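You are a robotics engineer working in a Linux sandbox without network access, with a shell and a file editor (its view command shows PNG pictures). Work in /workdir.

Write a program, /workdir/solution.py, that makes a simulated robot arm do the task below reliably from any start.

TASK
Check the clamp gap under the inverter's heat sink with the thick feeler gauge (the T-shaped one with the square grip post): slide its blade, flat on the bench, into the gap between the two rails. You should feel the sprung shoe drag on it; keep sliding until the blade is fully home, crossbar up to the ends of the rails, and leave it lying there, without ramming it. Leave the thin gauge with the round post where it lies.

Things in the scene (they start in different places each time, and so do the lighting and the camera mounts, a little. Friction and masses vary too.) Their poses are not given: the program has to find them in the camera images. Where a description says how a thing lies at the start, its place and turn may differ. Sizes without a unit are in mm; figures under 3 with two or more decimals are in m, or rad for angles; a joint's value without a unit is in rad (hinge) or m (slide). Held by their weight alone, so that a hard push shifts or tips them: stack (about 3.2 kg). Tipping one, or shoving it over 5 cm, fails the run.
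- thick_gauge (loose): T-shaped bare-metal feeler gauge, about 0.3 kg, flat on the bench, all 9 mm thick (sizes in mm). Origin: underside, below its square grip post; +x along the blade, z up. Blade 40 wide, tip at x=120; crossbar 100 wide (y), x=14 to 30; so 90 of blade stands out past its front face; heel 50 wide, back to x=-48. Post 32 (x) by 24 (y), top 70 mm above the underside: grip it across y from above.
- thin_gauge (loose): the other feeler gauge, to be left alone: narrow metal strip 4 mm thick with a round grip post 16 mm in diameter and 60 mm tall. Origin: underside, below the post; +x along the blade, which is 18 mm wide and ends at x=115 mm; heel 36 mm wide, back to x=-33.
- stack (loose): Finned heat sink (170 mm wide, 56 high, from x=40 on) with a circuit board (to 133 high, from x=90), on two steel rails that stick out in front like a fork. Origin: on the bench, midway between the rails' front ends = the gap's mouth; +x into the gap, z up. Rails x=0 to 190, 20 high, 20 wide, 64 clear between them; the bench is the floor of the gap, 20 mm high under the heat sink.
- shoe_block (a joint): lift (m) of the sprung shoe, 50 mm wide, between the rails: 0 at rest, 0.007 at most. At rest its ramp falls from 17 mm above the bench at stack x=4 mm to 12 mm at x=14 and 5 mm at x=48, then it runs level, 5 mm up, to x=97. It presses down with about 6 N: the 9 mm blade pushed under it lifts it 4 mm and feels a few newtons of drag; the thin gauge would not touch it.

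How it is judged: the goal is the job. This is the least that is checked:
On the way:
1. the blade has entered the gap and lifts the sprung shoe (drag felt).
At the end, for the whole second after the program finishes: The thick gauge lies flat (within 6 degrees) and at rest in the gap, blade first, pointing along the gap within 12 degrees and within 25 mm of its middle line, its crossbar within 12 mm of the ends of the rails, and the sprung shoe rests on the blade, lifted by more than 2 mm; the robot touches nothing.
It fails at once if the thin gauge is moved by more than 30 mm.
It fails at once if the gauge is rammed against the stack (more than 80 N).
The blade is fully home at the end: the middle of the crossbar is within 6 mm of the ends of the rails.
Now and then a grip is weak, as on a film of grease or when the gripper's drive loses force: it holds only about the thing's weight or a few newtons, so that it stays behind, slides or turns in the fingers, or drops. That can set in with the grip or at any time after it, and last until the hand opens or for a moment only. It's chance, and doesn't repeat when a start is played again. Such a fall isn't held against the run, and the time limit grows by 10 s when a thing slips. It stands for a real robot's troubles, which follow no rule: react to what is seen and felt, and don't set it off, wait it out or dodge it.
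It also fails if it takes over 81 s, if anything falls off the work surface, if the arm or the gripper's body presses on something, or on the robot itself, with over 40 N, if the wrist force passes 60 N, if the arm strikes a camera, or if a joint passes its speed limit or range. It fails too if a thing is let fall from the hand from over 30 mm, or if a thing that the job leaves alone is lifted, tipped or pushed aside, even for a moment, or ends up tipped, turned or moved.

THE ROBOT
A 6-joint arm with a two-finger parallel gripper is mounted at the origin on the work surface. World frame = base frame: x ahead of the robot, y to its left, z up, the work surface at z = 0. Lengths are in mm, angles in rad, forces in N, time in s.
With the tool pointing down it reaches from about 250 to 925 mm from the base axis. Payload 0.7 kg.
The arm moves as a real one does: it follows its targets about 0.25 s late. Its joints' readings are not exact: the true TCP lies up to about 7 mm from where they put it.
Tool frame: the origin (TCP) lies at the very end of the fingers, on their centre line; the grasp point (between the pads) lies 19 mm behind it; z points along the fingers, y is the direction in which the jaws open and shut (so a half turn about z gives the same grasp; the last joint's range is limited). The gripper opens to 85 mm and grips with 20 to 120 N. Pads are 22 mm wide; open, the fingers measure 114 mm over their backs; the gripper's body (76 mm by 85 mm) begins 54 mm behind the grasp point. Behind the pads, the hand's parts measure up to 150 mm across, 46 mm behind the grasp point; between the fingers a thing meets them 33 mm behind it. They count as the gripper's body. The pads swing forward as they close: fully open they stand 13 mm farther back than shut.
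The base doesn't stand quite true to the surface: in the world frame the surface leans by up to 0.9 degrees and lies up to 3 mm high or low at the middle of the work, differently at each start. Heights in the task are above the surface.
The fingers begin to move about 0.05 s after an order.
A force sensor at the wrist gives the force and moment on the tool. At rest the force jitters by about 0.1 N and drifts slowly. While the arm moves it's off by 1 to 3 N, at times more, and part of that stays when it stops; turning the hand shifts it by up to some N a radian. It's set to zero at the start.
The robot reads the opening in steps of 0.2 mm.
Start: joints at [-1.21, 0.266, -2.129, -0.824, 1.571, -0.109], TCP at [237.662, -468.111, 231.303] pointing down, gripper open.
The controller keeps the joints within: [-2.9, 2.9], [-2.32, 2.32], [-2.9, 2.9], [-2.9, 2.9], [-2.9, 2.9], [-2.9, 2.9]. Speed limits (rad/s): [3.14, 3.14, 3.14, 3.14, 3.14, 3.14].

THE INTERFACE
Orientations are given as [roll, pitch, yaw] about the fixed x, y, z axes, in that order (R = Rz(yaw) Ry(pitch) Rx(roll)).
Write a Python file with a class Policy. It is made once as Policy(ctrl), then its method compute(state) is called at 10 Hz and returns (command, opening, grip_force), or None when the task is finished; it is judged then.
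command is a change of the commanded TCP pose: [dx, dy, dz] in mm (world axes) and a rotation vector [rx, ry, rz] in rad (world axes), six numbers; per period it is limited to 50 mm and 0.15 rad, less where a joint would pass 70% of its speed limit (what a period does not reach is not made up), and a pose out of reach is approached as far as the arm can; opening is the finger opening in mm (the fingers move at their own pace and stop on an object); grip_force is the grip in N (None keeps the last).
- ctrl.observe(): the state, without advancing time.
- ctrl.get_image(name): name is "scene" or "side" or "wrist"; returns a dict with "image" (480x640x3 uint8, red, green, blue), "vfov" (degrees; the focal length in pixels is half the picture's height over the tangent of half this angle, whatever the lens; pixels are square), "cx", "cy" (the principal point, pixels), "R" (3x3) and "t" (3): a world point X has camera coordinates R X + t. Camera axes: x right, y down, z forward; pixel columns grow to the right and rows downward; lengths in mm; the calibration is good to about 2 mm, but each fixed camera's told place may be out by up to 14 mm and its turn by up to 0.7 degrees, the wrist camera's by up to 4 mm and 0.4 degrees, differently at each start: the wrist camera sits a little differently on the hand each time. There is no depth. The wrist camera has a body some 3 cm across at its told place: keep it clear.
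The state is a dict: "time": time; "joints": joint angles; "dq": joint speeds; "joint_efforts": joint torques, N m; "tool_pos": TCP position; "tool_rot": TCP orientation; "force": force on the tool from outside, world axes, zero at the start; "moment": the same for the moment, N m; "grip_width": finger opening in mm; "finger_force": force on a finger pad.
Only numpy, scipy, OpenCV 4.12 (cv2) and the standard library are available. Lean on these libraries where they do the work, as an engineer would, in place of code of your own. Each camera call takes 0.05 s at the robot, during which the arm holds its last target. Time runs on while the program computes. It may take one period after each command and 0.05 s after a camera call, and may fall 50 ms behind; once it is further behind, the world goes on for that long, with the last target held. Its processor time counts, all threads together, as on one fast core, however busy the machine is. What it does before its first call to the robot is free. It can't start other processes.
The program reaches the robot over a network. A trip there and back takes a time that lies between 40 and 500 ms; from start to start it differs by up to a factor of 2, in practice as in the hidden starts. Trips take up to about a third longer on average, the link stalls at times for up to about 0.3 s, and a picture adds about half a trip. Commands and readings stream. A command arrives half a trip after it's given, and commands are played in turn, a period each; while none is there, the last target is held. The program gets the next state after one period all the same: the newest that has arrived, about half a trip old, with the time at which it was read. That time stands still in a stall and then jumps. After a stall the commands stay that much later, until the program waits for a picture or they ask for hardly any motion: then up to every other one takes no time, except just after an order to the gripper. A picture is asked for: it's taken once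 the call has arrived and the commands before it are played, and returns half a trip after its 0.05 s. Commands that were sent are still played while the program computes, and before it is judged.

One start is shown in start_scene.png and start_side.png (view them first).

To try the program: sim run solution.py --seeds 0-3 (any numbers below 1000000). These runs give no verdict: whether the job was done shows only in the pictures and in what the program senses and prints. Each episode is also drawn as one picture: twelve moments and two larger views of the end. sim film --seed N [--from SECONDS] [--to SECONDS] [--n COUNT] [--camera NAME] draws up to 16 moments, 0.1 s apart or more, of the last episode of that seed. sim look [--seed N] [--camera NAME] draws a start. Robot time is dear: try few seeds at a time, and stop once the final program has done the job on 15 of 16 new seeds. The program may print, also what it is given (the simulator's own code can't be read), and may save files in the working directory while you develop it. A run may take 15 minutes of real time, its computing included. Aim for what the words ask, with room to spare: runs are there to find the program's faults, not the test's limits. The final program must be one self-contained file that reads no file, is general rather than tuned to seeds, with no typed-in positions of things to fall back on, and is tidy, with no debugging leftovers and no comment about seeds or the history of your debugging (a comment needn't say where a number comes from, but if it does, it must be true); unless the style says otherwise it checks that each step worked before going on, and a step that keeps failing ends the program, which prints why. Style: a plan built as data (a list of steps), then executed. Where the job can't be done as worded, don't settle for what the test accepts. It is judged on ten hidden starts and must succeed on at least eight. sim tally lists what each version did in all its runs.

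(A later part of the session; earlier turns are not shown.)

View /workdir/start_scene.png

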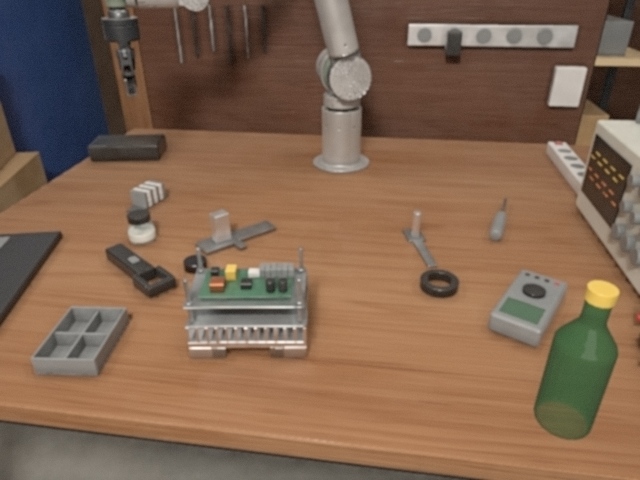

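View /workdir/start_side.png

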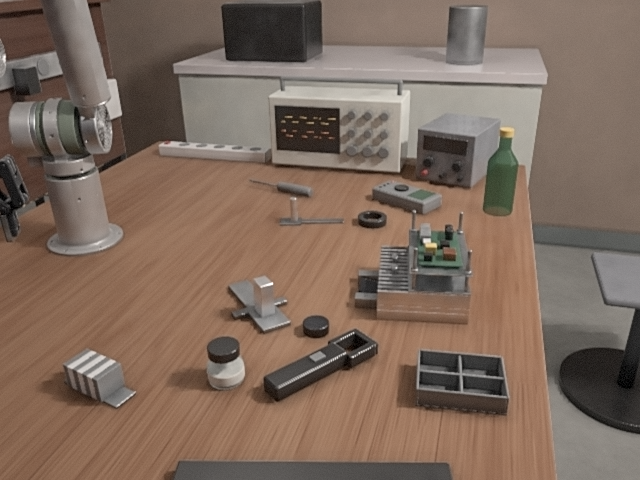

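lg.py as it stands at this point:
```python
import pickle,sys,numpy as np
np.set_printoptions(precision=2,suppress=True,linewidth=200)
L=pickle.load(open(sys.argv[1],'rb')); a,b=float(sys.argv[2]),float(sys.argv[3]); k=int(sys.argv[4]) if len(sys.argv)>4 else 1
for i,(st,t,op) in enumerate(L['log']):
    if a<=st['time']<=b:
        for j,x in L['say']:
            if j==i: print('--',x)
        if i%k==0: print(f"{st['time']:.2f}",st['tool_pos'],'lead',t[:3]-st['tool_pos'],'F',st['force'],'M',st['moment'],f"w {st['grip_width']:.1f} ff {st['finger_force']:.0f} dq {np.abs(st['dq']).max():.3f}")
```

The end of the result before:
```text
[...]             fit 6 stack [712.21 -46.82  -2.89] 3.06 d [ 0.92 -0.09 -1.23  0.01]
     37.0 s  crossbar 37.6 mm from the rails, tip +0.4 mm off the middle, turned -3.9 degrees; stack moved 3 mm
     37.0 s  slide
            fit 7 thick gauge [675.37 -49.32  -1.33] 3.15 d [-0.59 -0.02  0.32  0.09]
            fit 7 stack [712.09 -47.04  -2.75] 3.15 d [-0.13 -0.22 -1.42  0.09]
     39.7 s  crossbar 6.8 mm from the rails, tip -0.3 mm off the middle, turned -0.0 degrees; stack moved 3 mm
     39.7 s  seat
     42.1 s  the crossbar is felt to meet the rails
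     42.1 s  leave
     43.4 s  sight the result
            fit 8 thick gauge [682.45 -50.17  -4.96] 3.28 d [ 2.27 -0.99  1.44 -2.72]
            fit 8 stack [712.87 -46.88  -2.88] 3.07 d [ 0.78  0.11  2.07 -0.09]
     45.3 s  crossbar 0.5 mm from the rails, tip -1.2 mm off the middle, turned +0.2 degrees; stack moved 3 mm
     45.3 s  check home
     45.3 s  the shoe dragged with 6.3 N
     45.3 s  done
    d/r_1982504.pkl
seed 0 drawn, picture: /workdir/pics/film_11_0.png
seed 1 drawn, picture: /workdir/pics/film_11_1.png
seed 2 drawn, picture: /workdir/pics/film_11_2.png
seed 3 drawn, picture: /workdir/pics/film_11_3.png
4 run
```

```bash
cd /workdir; echo S3; python3 lg.py d/r_1982504.pkl 25 37 2; echo S2;  python3 lg.py d/r_1982895.pkl 30 42 2; echo S1;  python3 lg.py d/r_1982646.pkl 25.5 31 2; python3 - <<'E'
import pickle,cv2,numpy as np
r=[]
for f in ('1982796','1982646','1982895','1982504'):
    L=pickle.load(open(f'd/r_{f}.pkl','rb'))
    r.append(np.vstack([cv2.resize(L['pics'][-2][0]['image'][:300,100:480,::-1],(480,379)),cv2.resize(L['pics'][-1][0]['image'][:180,190:410,::-1],(480,393),interpolation=cv2.INTER_CUBIC)]))
cv2.imwrite('b.png',np.hstack(r))
E
```

View /workdir/b.png

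```text
S3
25.05 [576.43 -55.19  23.42] lead [-0.08  0.32 -0.82] F [-0.24  0.22 -0.24] M [0.   0.01 0.01] w 58.1 ff 0 dq 0.005
25.26 [576.39 -55.17  23.19] lead [-0.04  0.31 -0.59] F [-0.08 -0.19 -0.3 ] M [-0.  0.  0.] w 58.1 ff 0 dq 0.004
25.43 [576.36 -55.17  23.12] lead [-0.01  0.31 -0.52] F [-0.13  0.2  -0.07] M [0.   0.01 0.  ] w 41.1 ff 0 dq 0.004
25.65 [576.57 -55.2   23.26] lead [-0.22  0.33 -0.65] F [-0.25  0.01  0.69] M [0.15 0.12 0.  ] w 23.3 ff 61 dq 0.002
25.86 [576.56 -55.21  23.26] lead [-0.22  0.34 -0.66] F [-0.15 -0.06  0.45] M [0.14 0.11 0.  ] w 23.3 ff 61 dq 0.001
-- enter
26.69 [576.57 -55.21  23.26] lead [ 1.59  5.64 -0.64] F [ 0.39 -0.01  1.13] M [ 0.1   0.01 -0.01] w 23.3 ff 61 dq 0.003
26.90 [576.55 -55.21  23.24] lead [ 2.78  9.1  -0.6 ] F [-0.02 -0.06  1.02] M [ 0.11  0.01 -0.  ] w 23.3 ff 61 dq 0.002
27.10 [576.57 -55.19  23.26] lead [ 8.36  9.38 -0.59] F [ 0.63 -0.08  1.59] M [ 0.1  -0.07 -0.01] w 23.3 ff 61 dq 0.006
27.29 [576.48 -55.14  23.22] lead [14.03  9.63 -0.45] F [-1.11 -0.05  7.83] M [0.28 0.21 0.08] w 23.3 ff 62 dq 0.197
27.49 [577.14 -52.63  23.24] lead [18.97  7.42 -0.32] F [-1.61 -1.76  7.73] M [-0.03  0.25  0.03] w 23.3 ff 62 dq 0.139
27.70 [580.32 -50.61  23.3 ] lead [21.38  5.7  -0.27] F [-2.35 -0.95  7.35] M [0.21 0.28 0.03] w 23.3 ff 62 dq 0.068
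27.91 [585.65 -49.94  23.35] lead [21.64  5.32 -0.19] F [-2.22 -0.16  7.24] M [0.26 0.28 0.02] w 23.3 ff 62 dq 0.082
28.09 [590.66 -49.64  23.41] lead [22.22  5.32 -0.13] F [-2.36 -0.17  6.87] M [0.25 0.25 0.03] w 23.3 ff 62 dq 0.085
28.30 [596.21 -49.37  23.48] lead [22.27  5.35 -0.1 ] F [-2.48 -0.07  6.55] M [0.25 0.23 0.03] w 23.3 ff 62 dq 0.080
28.49 [601.38 -49.13  23.55] lead [22.69  5.41 -0.06] F [-2.09  0.14  6.21] M [0.24 0.21 0.03] w 23.3 ff 62 dq 0.085
28.70 [607.13 -48.84  23.61] lead [22.53  5.42 -0.02] F [-2.24  0.27  5.87] M [0.23 0.18 0.02] w 23.3 ff 62 dq 0.085
28.88 [612.   -48.63  23.65] lead [23.25  5.51  0.04] F [-1.99  0.08  5.77] M [0.23 0.17 0.02] w 23.3 ff 62 dq 0.085
29.10 [618.27 -48.33  23.72] lead [22.58  5.51  0.07] F [-2.01  0.01  5.79] M [0.21 0.17 0.01] w 23.3 ff 62 dq 0.086
29.28 [622.9  -48.15  23.77] lead [21.74  5.53  0.17] F [-6.05 -0.2   8.58] M [0.17 0.71 0.01] w 23.3 ff 63 dq 0.086
29.50 [628.93 -47.9   23.85] lead [15.71  5.27  0.23] F [-6.24 -0.35  8.38] M [0.16 0.73 0.04] w 23.3 ff 63 dq 0.086
29.68 [634.05 -47.67  23.92] lead [10.6   5.05  0.3 ] F [-6.01 -0.19  8.47] M [0.15 0.75 0.02] w 23.3 ff 63 dq 0.089
29.91 [639.77 -47.4   23.98] lead [4.87 4.77 0.37] F [-4.05 -0.38  7.31] M [0.19 0.5  0.  ] w 23.3 ff 62 dq 0.057
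30.10 [641.55 -47.29  23.99] lead [3.09 4.66 0.47] F [-4.56 -0.31  6.61] M [0.16 0.48 0.  ] w 23.3 ff 62 dq 0.013
30.29 [641.87 -47.27  24.  ] lead [2.77 4.65 0.57] F [-4.75 -0.42  5.83] M [ 0.12  0.43 -0.  ] w 23.3 ff 62 dq 0.006
30.48 [641.92 -47.26  24.01] lead [2.72 4.64 0.65] F [-4.51 -0.5   6.04] M [ 0.11  0.4  -0.01] w 23.3 ff 62 dq 0.002
30.70 [641.9  -47.25  24.  ] lead [2.74 4.63 0.78] F [-4.82 -0.38  6.67] M [0.12 0.45 0.  ] w 23.3 ff 62 dq 0.001
30.89 [641.92 -47.27  24.  ] lead [2.72 4.64 0.89] F [-4.88 -0.34  7.15] M [0.12 0.47 0.  ] w 23.3 ff 62 dq 0.002
31.06 [641.91 -47.25  24.01] lead [2.74 4.63 1.01] F [-4.92 -0.44  7.47] M [0.12 0.49 0.  ] w 23.3 ff 62 dq 0.001
31.30 [641.92 -47.25  24.  ] lead [2.72 4.63 1.15] F [-4.67 -0.34  7.52] M [ 0.12  0.41 -0.01] w 23.3 ff 62 dq 0.002
31.49 [641.92 -47.25  23.99] lead [2.72 4.63 1.27] F [-4.71 -0.17  6.8 ] M [ 0.13  0.4  -0.  ] w 23.3 ff 62 dq 0.001
31.69 [641.94 -47.27  24.01] lead [2.71 4.64 1.37] F [-4.  -0.3  7.3] M [ 0.11  0.26 -0.  ] w 23.3 ff 62 dq 0.001
31.88 [641.94 -47.26  24.  ] lead [2.71 4.64 1.5 ] F [-3.93 -0.2   7.15] M [ 0.11  0.26 -0.01] w 23.3 ff 62 dq 0.001
32.10 [641.93 -47.25  24.  ] lead [2.72 4.63 1.63] F [-5.65 -0.36  8.95] M [0.14 0.49 0.  ] w 23.3 ff 62 dq 0.001
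32.30 [641.94 -47.27  24.  ] lead [2.71 4.65 1.78] F [-5.6  -0.23  9.12] M [0.14 0.49 0.01] w 23.3 ff 62 dq 0.002
32.51 [641.93 -47.26  23.99] lead [2.72 4.64 1.95] F [-4.98 -0.32  9.27] M [0.12 0.36 0.  ] w 23.3 ff 62 dq 0.003
32.68 [641.92 -47.26  23.99] lead [2.73 4.64 2.1 ] F [-4.58 -0.24  9.43] M [0.11 0.36 0.  ] w 23.3 ff 62 dq 0.001
32.90 [641.93 -47.25  23.99] lead [2.72 4.63 2.25] F [-4.39 -0.75  9.55] M [ 0.11  0.32 -0.  ] w 23.3 ff 62 dq 0.003
33.09 [641.96 -47.25  23.99] lead [2.69 4.62 2.42] F [-5.42 -0.14 10.19] M [0.15 0.45 0.01] w 23.3 ff 63 dq 0.003
33.30 [641.95 -47.26  23.99] lead [2.69 4.63 2.6 ] F [-5.57  0.13 10.71] M [0.16 0.48 0.  ] w 23.3 ff 63 dq 0.001
33.49 [641.95 -47.27  23.97] lead [2.7  4.64 2.8 ] F [-6.01  0.03 11.44] M [0.15 0.5  0.  ] w 23.3 ff 63 dq 0.002
33.69 [641.95 -47.26  23.98] lead [2.7  4.64 2.98] F [-6.17  0.18 12.  ] M [0.16 0.54 0.  ] w 23.3 ff 63 dq 0.002
33.88 [641.95 -47.26  23.98] lead [2.69 4.64 3.19] F [-6.63 -0.08 12.63] M [ 0.17  0.57 -0.  ] w 23.3 ff 63 dq 0.003
34.08 [641.98 -47.25  23.98] lead [2.67 4.63 3.39] F [-5.65 -0.11 11.71] M [0.17 0.46 0.01] w 23.3 ff 63 dq 0.003
34.29 [641.96 -47.28  23.97] lead [2.68 4.66 3.6 ] F [-4.97 -0.2  11.8 ] M [0.14 0.32 0.  ] w 23.3 ff 63 dq 0.002
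34.48 [641.96 -47.26  23.97] lead [2.68 4.64 3.79] F [-4.24 -0.17 12.14] M [0.13 0.2  0.01] w 23.3 ff 63 dq 0.006
34.67 [641.97 -47.28  24.01] lead [2.67 4.65 3.97] F [-4.25 -0.3  10.77] M [0.12 0.13 0.  ] w 23.3 ff 63 dq 0.006
34.90 [641.95 -47.26  24.  ] lead [2.69 4.64 4.14] F [-3.34 -0.23  9.5 ] M [ 0.08 -0.04 -0.01] w 23.3 ff 63 dq 0.001
35.09 [641.94 -47.24  23.99] lead [2.71 4.62 4.29] F [-2.18 -0.33  8.03] M [ 0.05 -0.26 -0.02] w 23.3 ff 62 dq 0.006
35.31 [641.93 -47.25  24.  ] lead [2.72 4.62 4.38] F [-1.   -0.56  6.04] M [ 0.01 -0.51 -0.02] w 23.3 ff 62 dq 0.003
35.50 [641.92 -47.24  24.01] lead [2.73 4.62 4.45] F [ 0.2  -0.62  4.57] M [-0.01 -0.7  -0.02] w 23.3 ff 62 dq 0.003
35.69 [641.86 -45.91  24.66] lead [2.78 3.29 3.81] F [ 0.9  -2.63 -1.15] M [-0.54 -0.38 -0.32] w 23.3 ff 61 dq 0.024
35.89 [641.82 -43.44  25.51] lead [2.83 0.82 2.88] F [ 0.15 -2.02 -6.1 ] M [-0.37  0.3  -0.22] w 23.3 ff 61 dq 0.014
36.10 [642.12 -42.41  26.17] lead [ 2.53 -0.22  2.15] F [ -0.81  -0.76 -10.26] M [-0.17  0.96 -0.1 ] w 23.3 ff 60 dq 0.005
36.30 [642.87 -42.23  27.06] lead [ 1.78 -0.39  1.17] F [ -1.16   0.29 -10.82] M [0.02 1.14 0.  ] w 23.3 ff 60 dq 0.006
-- crossbar 37.6 mm from the rails, tip +0.4 mm off the middle, turned -3.9 degrees; stack moved 3 mm
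-- slide
S2
-- crossbar 36.8 mm from the rails, tip -1.1 mm off the middle, turned +3.9 degrees; stack moved 4 mm
-- slide
30.61 [571.87 -95.09  23.17] lead [ 5.72  0.84 -0.41] F [-2.12  0.69 -7.35] M [0.33 0.9  0.03] w 23.3 ff 60 dq 0.001
30.63 [571.85 -95.08  23.16] lead [11.31  1.4  -0.48] F [-2.57  0.51 -7.36] M [0.32 0.9  0.05] w 23.3 ff 60 dq 0.006
31.01 [571.87 -95.07  23.16] lead [16.86  1.95 -0.57] F [-2.22  0.6  -7.22] M [0.29 0.91 0.  ] w 23.3 ff 60 dq 0.002
31.21 [572.72 -95.15  23.34] lead [21.58  2.59 -0.83] F [-1.6   0.22 -9.4 ] M [0.29 1.06 0.01] w 23.3 ff 60 dq 0.038
31.39 [576.24 -94.73  23.21] lead [23.63  2.74 -0.77] F [-1.57  0.49 -8.93] M [ 0.28  1.01 -0.01] w 23.3 ff 60 dq 0.069
31.59 [581.44 -94.14  23.18] lead [21.35  2.44 -0.83] F [-1.77  0.15 -9.42] M [0.28 0.96 0.  ] w 23.3 ff 60 dq 0.079
31.81 [587.38 -93.53  23.11] lead [15.41  1.83 -0.84] F [-1.47  0.15 -8.73] M [0.28 0.92 0.  ] w 23.3 ff 60 dq 0.084
32.01 [592.96 -92.98  23.06] lead [ 9.84  1.28 -0.86] F [-1.77  0.7  -8.86] M [ 0.28  0.88 -0.02] w 23.3 ff 60 dq 0.083
32.17 [598.97 -92.79  24.29] lead [ 3.83  1.09 -2.16] F [-2.42  1.19 -3.14] M [0.3  0.34 0.01] w 23.5 ff 43 dq 0.099
32.39 [603.34 -92.49  24.71] lead [-0.54  0.79 -2.54] F [-4.76  0.42  3.42] M [0.47 0.61 0.  ] w 23.3 ff 64 dq 0.028
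32.59 [604.29 -92.4   24.67] lead [-1.49  0.7  -2.4 ] F [-5.6   0.07  6.66] M [0.57 0.67 0.02] w 23.3 ff 64 dq 0.006
32.81 [604.55 -92.38  24.67] lead [-1.75  0.68 -2.29] F [-5.44  0.34  6.62] M [0.6  0.69 0.01] w 23.3 ff 65 dq 0.001
33.01 [604.57 -92.39  24.68] lead [-1.77  0.69 -2.19] F [-5.52 -0.17  6.84] M [0.6  0.71 0.03] w 23.3 ff 65 dq 0.002
33.21 [604.57 -92.4   24.66] lead [-1.77  0.7  -2.06] F [-5.81  0.15  7.26] M [0.6  0.73 0.03] w 23.3 ff 65 dq 0.002
33.40 [604.56 -92.4   24.66] lead [-1.76  0.7  -1.93] F [-6.1   0.05  7.97] M [0.6  0.76 0.02] w 23.3 ff 65 dq 0.001
33.61 [604.56 -92.4   24.66] lead [-1.76  0.7  -1.8 ] F [-6.15  0.05  8.45] M [0.6  0.77 0.02] w 23.3 ff 65 dq 0.001
33.81 [604.56 -92.41  24.65] lead [-1.77  0.71 -1.65] F [-6.19  0.1   8.66] M [0.6  0.78 0.02] w 23.3 ff 65 dq 0.001
34.01 [604.59 -92.4   24.65] lead [-1.79  0.7  -1.52] F [-5.44  0.38  7.67] M [ 0.61  0.66 -0.01] w 23.3 ff 65 dq 0.001
34.21 [604.57 -92.4   24.64] lead [-1.78  0.7  -1.38] F [-4.79 -0.04  7.99] M [ 0.58  0.55 -0.  ] w 23.3 ff 65 dq 0.002
34.41 [604.58 -92.39  24.65] lead [-1.78  0.69 -1.25] F [-5.05  0.1   8.02] M [ 0.58  0.54 -0.  ] w 23.3 ff 65 dq 0.002
34.61 [604.59 -92.41  24.66] lead [-1.79  0.71 -1.12] F [-6.53  0.04  9.81] M [0.63 0.75 0.01] w 23.3 ff 65 dq 0.002
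34.80 [604.56 -92.41  24.63] lead [-1.76  0.71 -0.94] F [-6.06 -0.08 10.21] M [0.61 0.69 0.01] w 23.3 ff 65 dq 0.001
35.00 [604.58 -92.41  24.66] lead [-1.79  0.71 -0.8 ] F [-6.09 -0.28 10.6 ] M [0.6  0.63 0.01] w 23.3 ff 65 dq 0.001
35.20 [604.58 -92.41  24.65] lead [-1.78  0.71 -0.62] F [-5.52 -0.31 10.5 ] M [0.57 0.57 0.  ] w 23.3 ff 65 dq 0.002
35.40 [604.6  -92.4   24.63] lead [-1.8   0.7  -0.43] F [-6.21  0.06 11.01] M [ 0.64  0.68 -0.01] w 23.3 ff 65 dq 0.003
35.60 [604.62 -92.41  24.63] lead [-1.82  0.71 -0.25] F [-6.45 -0.21 11.77] M [0.66 0.7  0.  ] w 23.3 ff 65 dq 0.002
35.81 [604.61 -92.43  24.64] lead [-1.82  0.73 -0.06] F [-6.77 -0.13 12.36] M [0.66 0.73 0.  ] w 23.3 ff 65 dq 0.003
35.99 [604.6  -92.41  24.61] lead [-1.8   0.71  0.17] F [-6.83  0.04 13.06] M [ 0.67  0.77 -0.  ] w 23.3 ff 65 dq 0.001
36.21 [604.6  -92.41  24.61] lead [-1.81  0.71  0.4 ] F [-7.37 -0.   14.03] M [ 0.66  0.81 -0.01] w 23.3 ff 65 dq 0.001
36.40 [604.64 -92.4   24.62] lead [-1.85  0.7   0.6 ] F [-6.75  0.07 12.81] M [ 0.66  0.68 -0.02] w 23.3 ff 65 dq 0.002
36.61 [604.64 -92.41  24.62] lead [-1.84  0.71  0.81] F [-5.85 -0.1  13.19] M [ 0.64  0.56 -0.02] w 23.3 ff 65 dq 0.001
36.79 [604.64 -92.4   24.63] lead [-1.84  0.7   1.01] F [-4.99 -0.04 11.7 ] M [ 0.58  0.39 -0.02] w 23.3 ff 66 dq 0.009
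37.00 [604.63 -92.4   24.64] lead [-1.83  0.7   1.17] F [-4.08  0.07 10.26] M [ 0.53  0.22 -0.03] w 23.3 ff 65 dq 0.002
37.21 [604.61 -92.39  24.64] lead [-1.81  0.69  1.31] F [-2.85 -0.18  8.3 ] M [ 0.47 -0.04 -0.03] w 23.3 ff 65 dq 0.006
37.39 [604.61 -92.4   24.66] lead [-1.81  0.7   1.41] F [-1.66 -0.05  6.98] M [ 0.43 -0.26 -0.03] w 23.3 ff 65 dq 0.001
37.59 [604.59 -92.38  24.66] lead [-1.79  0.68  1.51] F [-0.52 -0.21  5.31] M [ 0.4  -0.45 -0.05] w 23.3 ff 64 dq 0.004
37.81 [604.3  -92.33  24.77] lead [-1.5   0.63  1.43] F [ 3.28 -0.45 -1.06] M [ 0.06 -1.13 -0.02] w 23.3 ff 64 dq 0.031
38.01 [603.83 -92.21  25.45] lead [-1.03  0.51  0.69] F [ 2.2  -0.29 -4.48] M [ 0.09 -0.53  0.01] w 23.3 ff 63 dq 0.015
-- crossbar 9.7 mm from the rails, tip -0.5 mm off the middle, turned -0.0 degrees; stack moved 4 mm
-- seat
38.74 [602.35 -91.79  26.15] lead [ 1.24 -0.05 -0.09] F [ 1.26 -0.85 -7.87] M [-0.01  0.07 -0.07] w 23.3 ff 63 dq 0.003
38.94 [602.31 -91.77  26.17] lead [ 2.06 -0.21 -0.19] F [ 1.41 -0.89 -7.95] M [-0.01  0.08 -0.07] w 23.3 ff 63 dq 0.001
39.14 [602.34 -91.77  26.19] lead [ 2.82 -0.36 -0.29] F [ 0.46 -0.65 -8.16] M [ 0.03  0.24 -0.06] w 23.3 ff 63 dq 0.002
39.33 [602.32 -91.77  26.19] lead [ 3.62 -0.5  -0.37] F [ 0.54 -0.8  -8.31] M [ 0.03  0.24 -0.06] w 23.3 ff 63 dq 0.001
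39.54 [602.4  -91.77  26.22] lead [ 4.33 -0.63 -0.48] F [-2.4   0.26 -7.33] M [ 0.19  0.74 -0.05] w 23.3 ff 63 dq 0.010
39.73 [603.97 -92.14  26.86] lead [ 3.55 -0.41 -1.2 ] F [ -1.52   0.44 -10.29] M [ 0.32  0.93 -0.01] w 23.3 ff 62 dq 0.025
39.92 [605.75 -92.6   27.66] lead [ 2.56 -0.09 -2.08] F [ -1.56   0.61 -10.8 ] M [ 0.32  0.97 -0.  ] w 23.3 ff 62 dq 0.018
40.14 [606.8  -92.84  27.16] lead [ 2.29  0.02 -1.66] F [ -1.37   0.26 -10.92] M [0.32 0.93 0.01] w 23.3 ff 62 dq 0.015
40.34 [607.51 -93.03  26.47] lead [ 2.38  0.06 -1.05] F [ -1.32   0.45 -10.61] M [0.3  0.9  0.01] w 23.3 ff 62 dq 0.013
40.53 [608.25 -93.14  26.24] lead [ 2.42  0.03 -0.9 ] F [ -1.46  -0.14 -10.48] M [ 0.18  0.88 -0.06] w 23.3 ff 62 dq 0.014
40.73 [609.14 -92.98  26.19] lead [ 2.32 -0.27 -0.93] F [-1.33  0.26 -9.9 ] M [ 0.23  0.86 -0.04] w 23.3 ff 62 dq 0.011
40.94 [609.97 -93.11  26.12] lead [ 2.27 -0.28 -0.94] F [-1.52  0.41 -9.78] M [ 0.29  0.81 -0.  ] w 23.3 ff 63 dq 0.013
41.14 [610.74 -93.29  26.01] lead [ 2.14 -0.22 -0.91] F [-2.03  0.55 -8.77] M [0.3  0.86 0.01] w 23.3 ff 63 dq 0.013
-- the crossbar is felt to meet the rails
-- leave
41.33 [610.94 -93.33  25.87] lead [-0.17 -0.02 -0.77] F [-6.6   1.49 -5.48] M [0.44 1.43 0.13] w 23.3 ff 63 dq 0.012
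41.53 [611.7  -93.47  25.83] lead [-0.92  0.13 -0.73] F [-6.53  1.82 -5.16] M [0.55 1.42 0.1 ] w 23.3 ff 63 dq 0.014
41.73 [612.77 -93.79  26.34] lead [-1.99  0.45 -1.24] F [-1.21  0.29  0.96] M [-0.02  0.06 -0.01] w 26.8 ff 0 dq 0.049
41.93 [614.14 -94.1   27.16] lead [-3.37  0.76  3.99] F [-0.18  0.38  0.11] M [ 0.    0.   -0.01] w 56.4 ff 0 dq 0.008
S1
25.67 [523.85 -15.53  25.41] lead [-0.5   0.43 -0.84] F [0.47 0.52 2.06] M [0.06 0.15 0.02] w 23.3 ff 62 dq 0.001
25.86 [523.78 -15.45  25.36] lead [-0.43  0.35 -0.79] F [-0.01  0.84 -1.38] M [0.09 0.07 0.03] w 23.9 ff 13 dq 0.001
26.08 [523.79 -15.46  25.35] lead [-0.43  0.37 -0.77] F [ 0.38  0.62 -0.21] M [0.09 0.01 0.01] w 23.9 ff 11 dq 0.003
-- enter
26.86 [523.54 -15.44  25.16] lead [ 0.77  3.52 -0.58] F [1.23 0.26 0.99] M [-0.   -0.1  -0.01] w 23.9 ff 11 dq 0.002
27.02 [523.53 -15.44  25.15] lead [ 1.57  6.14 -0.54] F [0.96 0.24 1.05] M [ 0.01 -0.1  -0.  ] w 23.9 ff 11 dq 0.003
27.25 [523.49 -15.42  25.12] lead [ 7.05  7.45 -0.5 ] F [0.3  0.93 1.43] M [0.12 0.   0.05] w 23.9 ff 11 dq 0.099
27.46 [523.13 -15.38  24.83] lead [12.85  8.76 -0.2 ] F [0.02 0.92 0.99] M [0.07 0.   0.06] w 23.9 ff 11 dq 0.205
27.64 [522.77 -12.72  24.41] lead [18.64  7.44  0.24] F [ 0.31 -0.32  0.74] M [-0.23  0.   -0.  ] w 23.9 ff 11 dq 0.155
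27.86 [527.16  -9.25  24.18] lead [19.69  5.31  0.46] F [-0.25  0.62 -0.79] M [-0.1   0.08  0.  ] w 23.9 ff 11 dq 0.080
28.06 [533.24  -7.44  24.75] lead [19.05  4.84 -0.12] F [-0.29  0.65 -0.77] M [-0.05  0.1   0.01] w 23.9 ff 11 dq 0.080
28.25 [538.73  -6.13  25.01] lead [19.    4.87 -0.4 ] F [-0.36  0.32 -0.84] M [-0.04  0.09  0.01] w 23.9 ff 11 dq 0.080
28.46 [544.52  -4.76  25.1 ] lead [18.64  4.84 -0.5 ] F [-0.32  0.35 -0.74] M [-0.03  0.1   0.01] w 23.9 ff 11 dq 0.080
28.63 [549.25  -3.63  25.1 ] lead [19.35  5.05 -0.51] F [-0.46  0.37 -0.84] M [-0.03  0.11  0.01] w 23.9 ff 11 dq 0.076
28.86 [555.07  -2.2   25.09] lead [18.97  4.96 -0.52] F [-0.3   0.56 -0.5 ] M [-0.04  0.1   0.01] w 23.9 ff 11 dq 0.081
29.06 [560.46  -0.88  25.1 ] lead [19.01  4.98 -0.53] F [-0.22  0.6  -1.04] M [-0.04  0.1   0.01] w 23.9 ff 11 dq 0.081
29.24 [565.44   0.33  25.1 ] lead [19.47  5.11 -0.55] F [-0.6   0.91 -0.87] M [-0.05  0.12  0.02] w 23.9 ff 11 dq 0.082
29.46 [570.99   1.58  25.24] lead [18.28  4.94 -0.66] F [-4.72 -0.55  4.15] M [-0.19  0.79  0.02] w 23.3 ff 60 dq 0.082
29.66 [576.36   2.92  25.15] lead [12.91  3.6  -0.51] F [-4.61 -0.55  3.73] M [-0.22  0.79  0.02] w 23.3 ff 60 dq 0.082
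29.84 [581.26   4.15  25.07] lead [ 8.01  2.36 -0.37] F [-5.06 -0.91  3.61] M [-0.23  0.79  0.02] w 23.3 ff 60 dq 0.083
30.06 [586.45   5.42  25.  ] lead [ 2.82  1.1  -0.27] F [-3.31 -0.32  1.86] M [-0.15  0.51 -0.  ] w 23.3 ff 60 dq 0.061
30.26 [588.6    5.98  24.96] lead [ 0.67  0.54 -0.2 ] F [-3.78 -0.32  1.29] M [-0.12  0.55 -0.01] w 23.3 ff 60 dq 0.013
-- crossbar 40.8 mm from the rails, tip -0.0 mm off the middle, turned -3.8 degrees; stack moved 2 mm
-- the tip has caught: backing off to lead with its other corner
```

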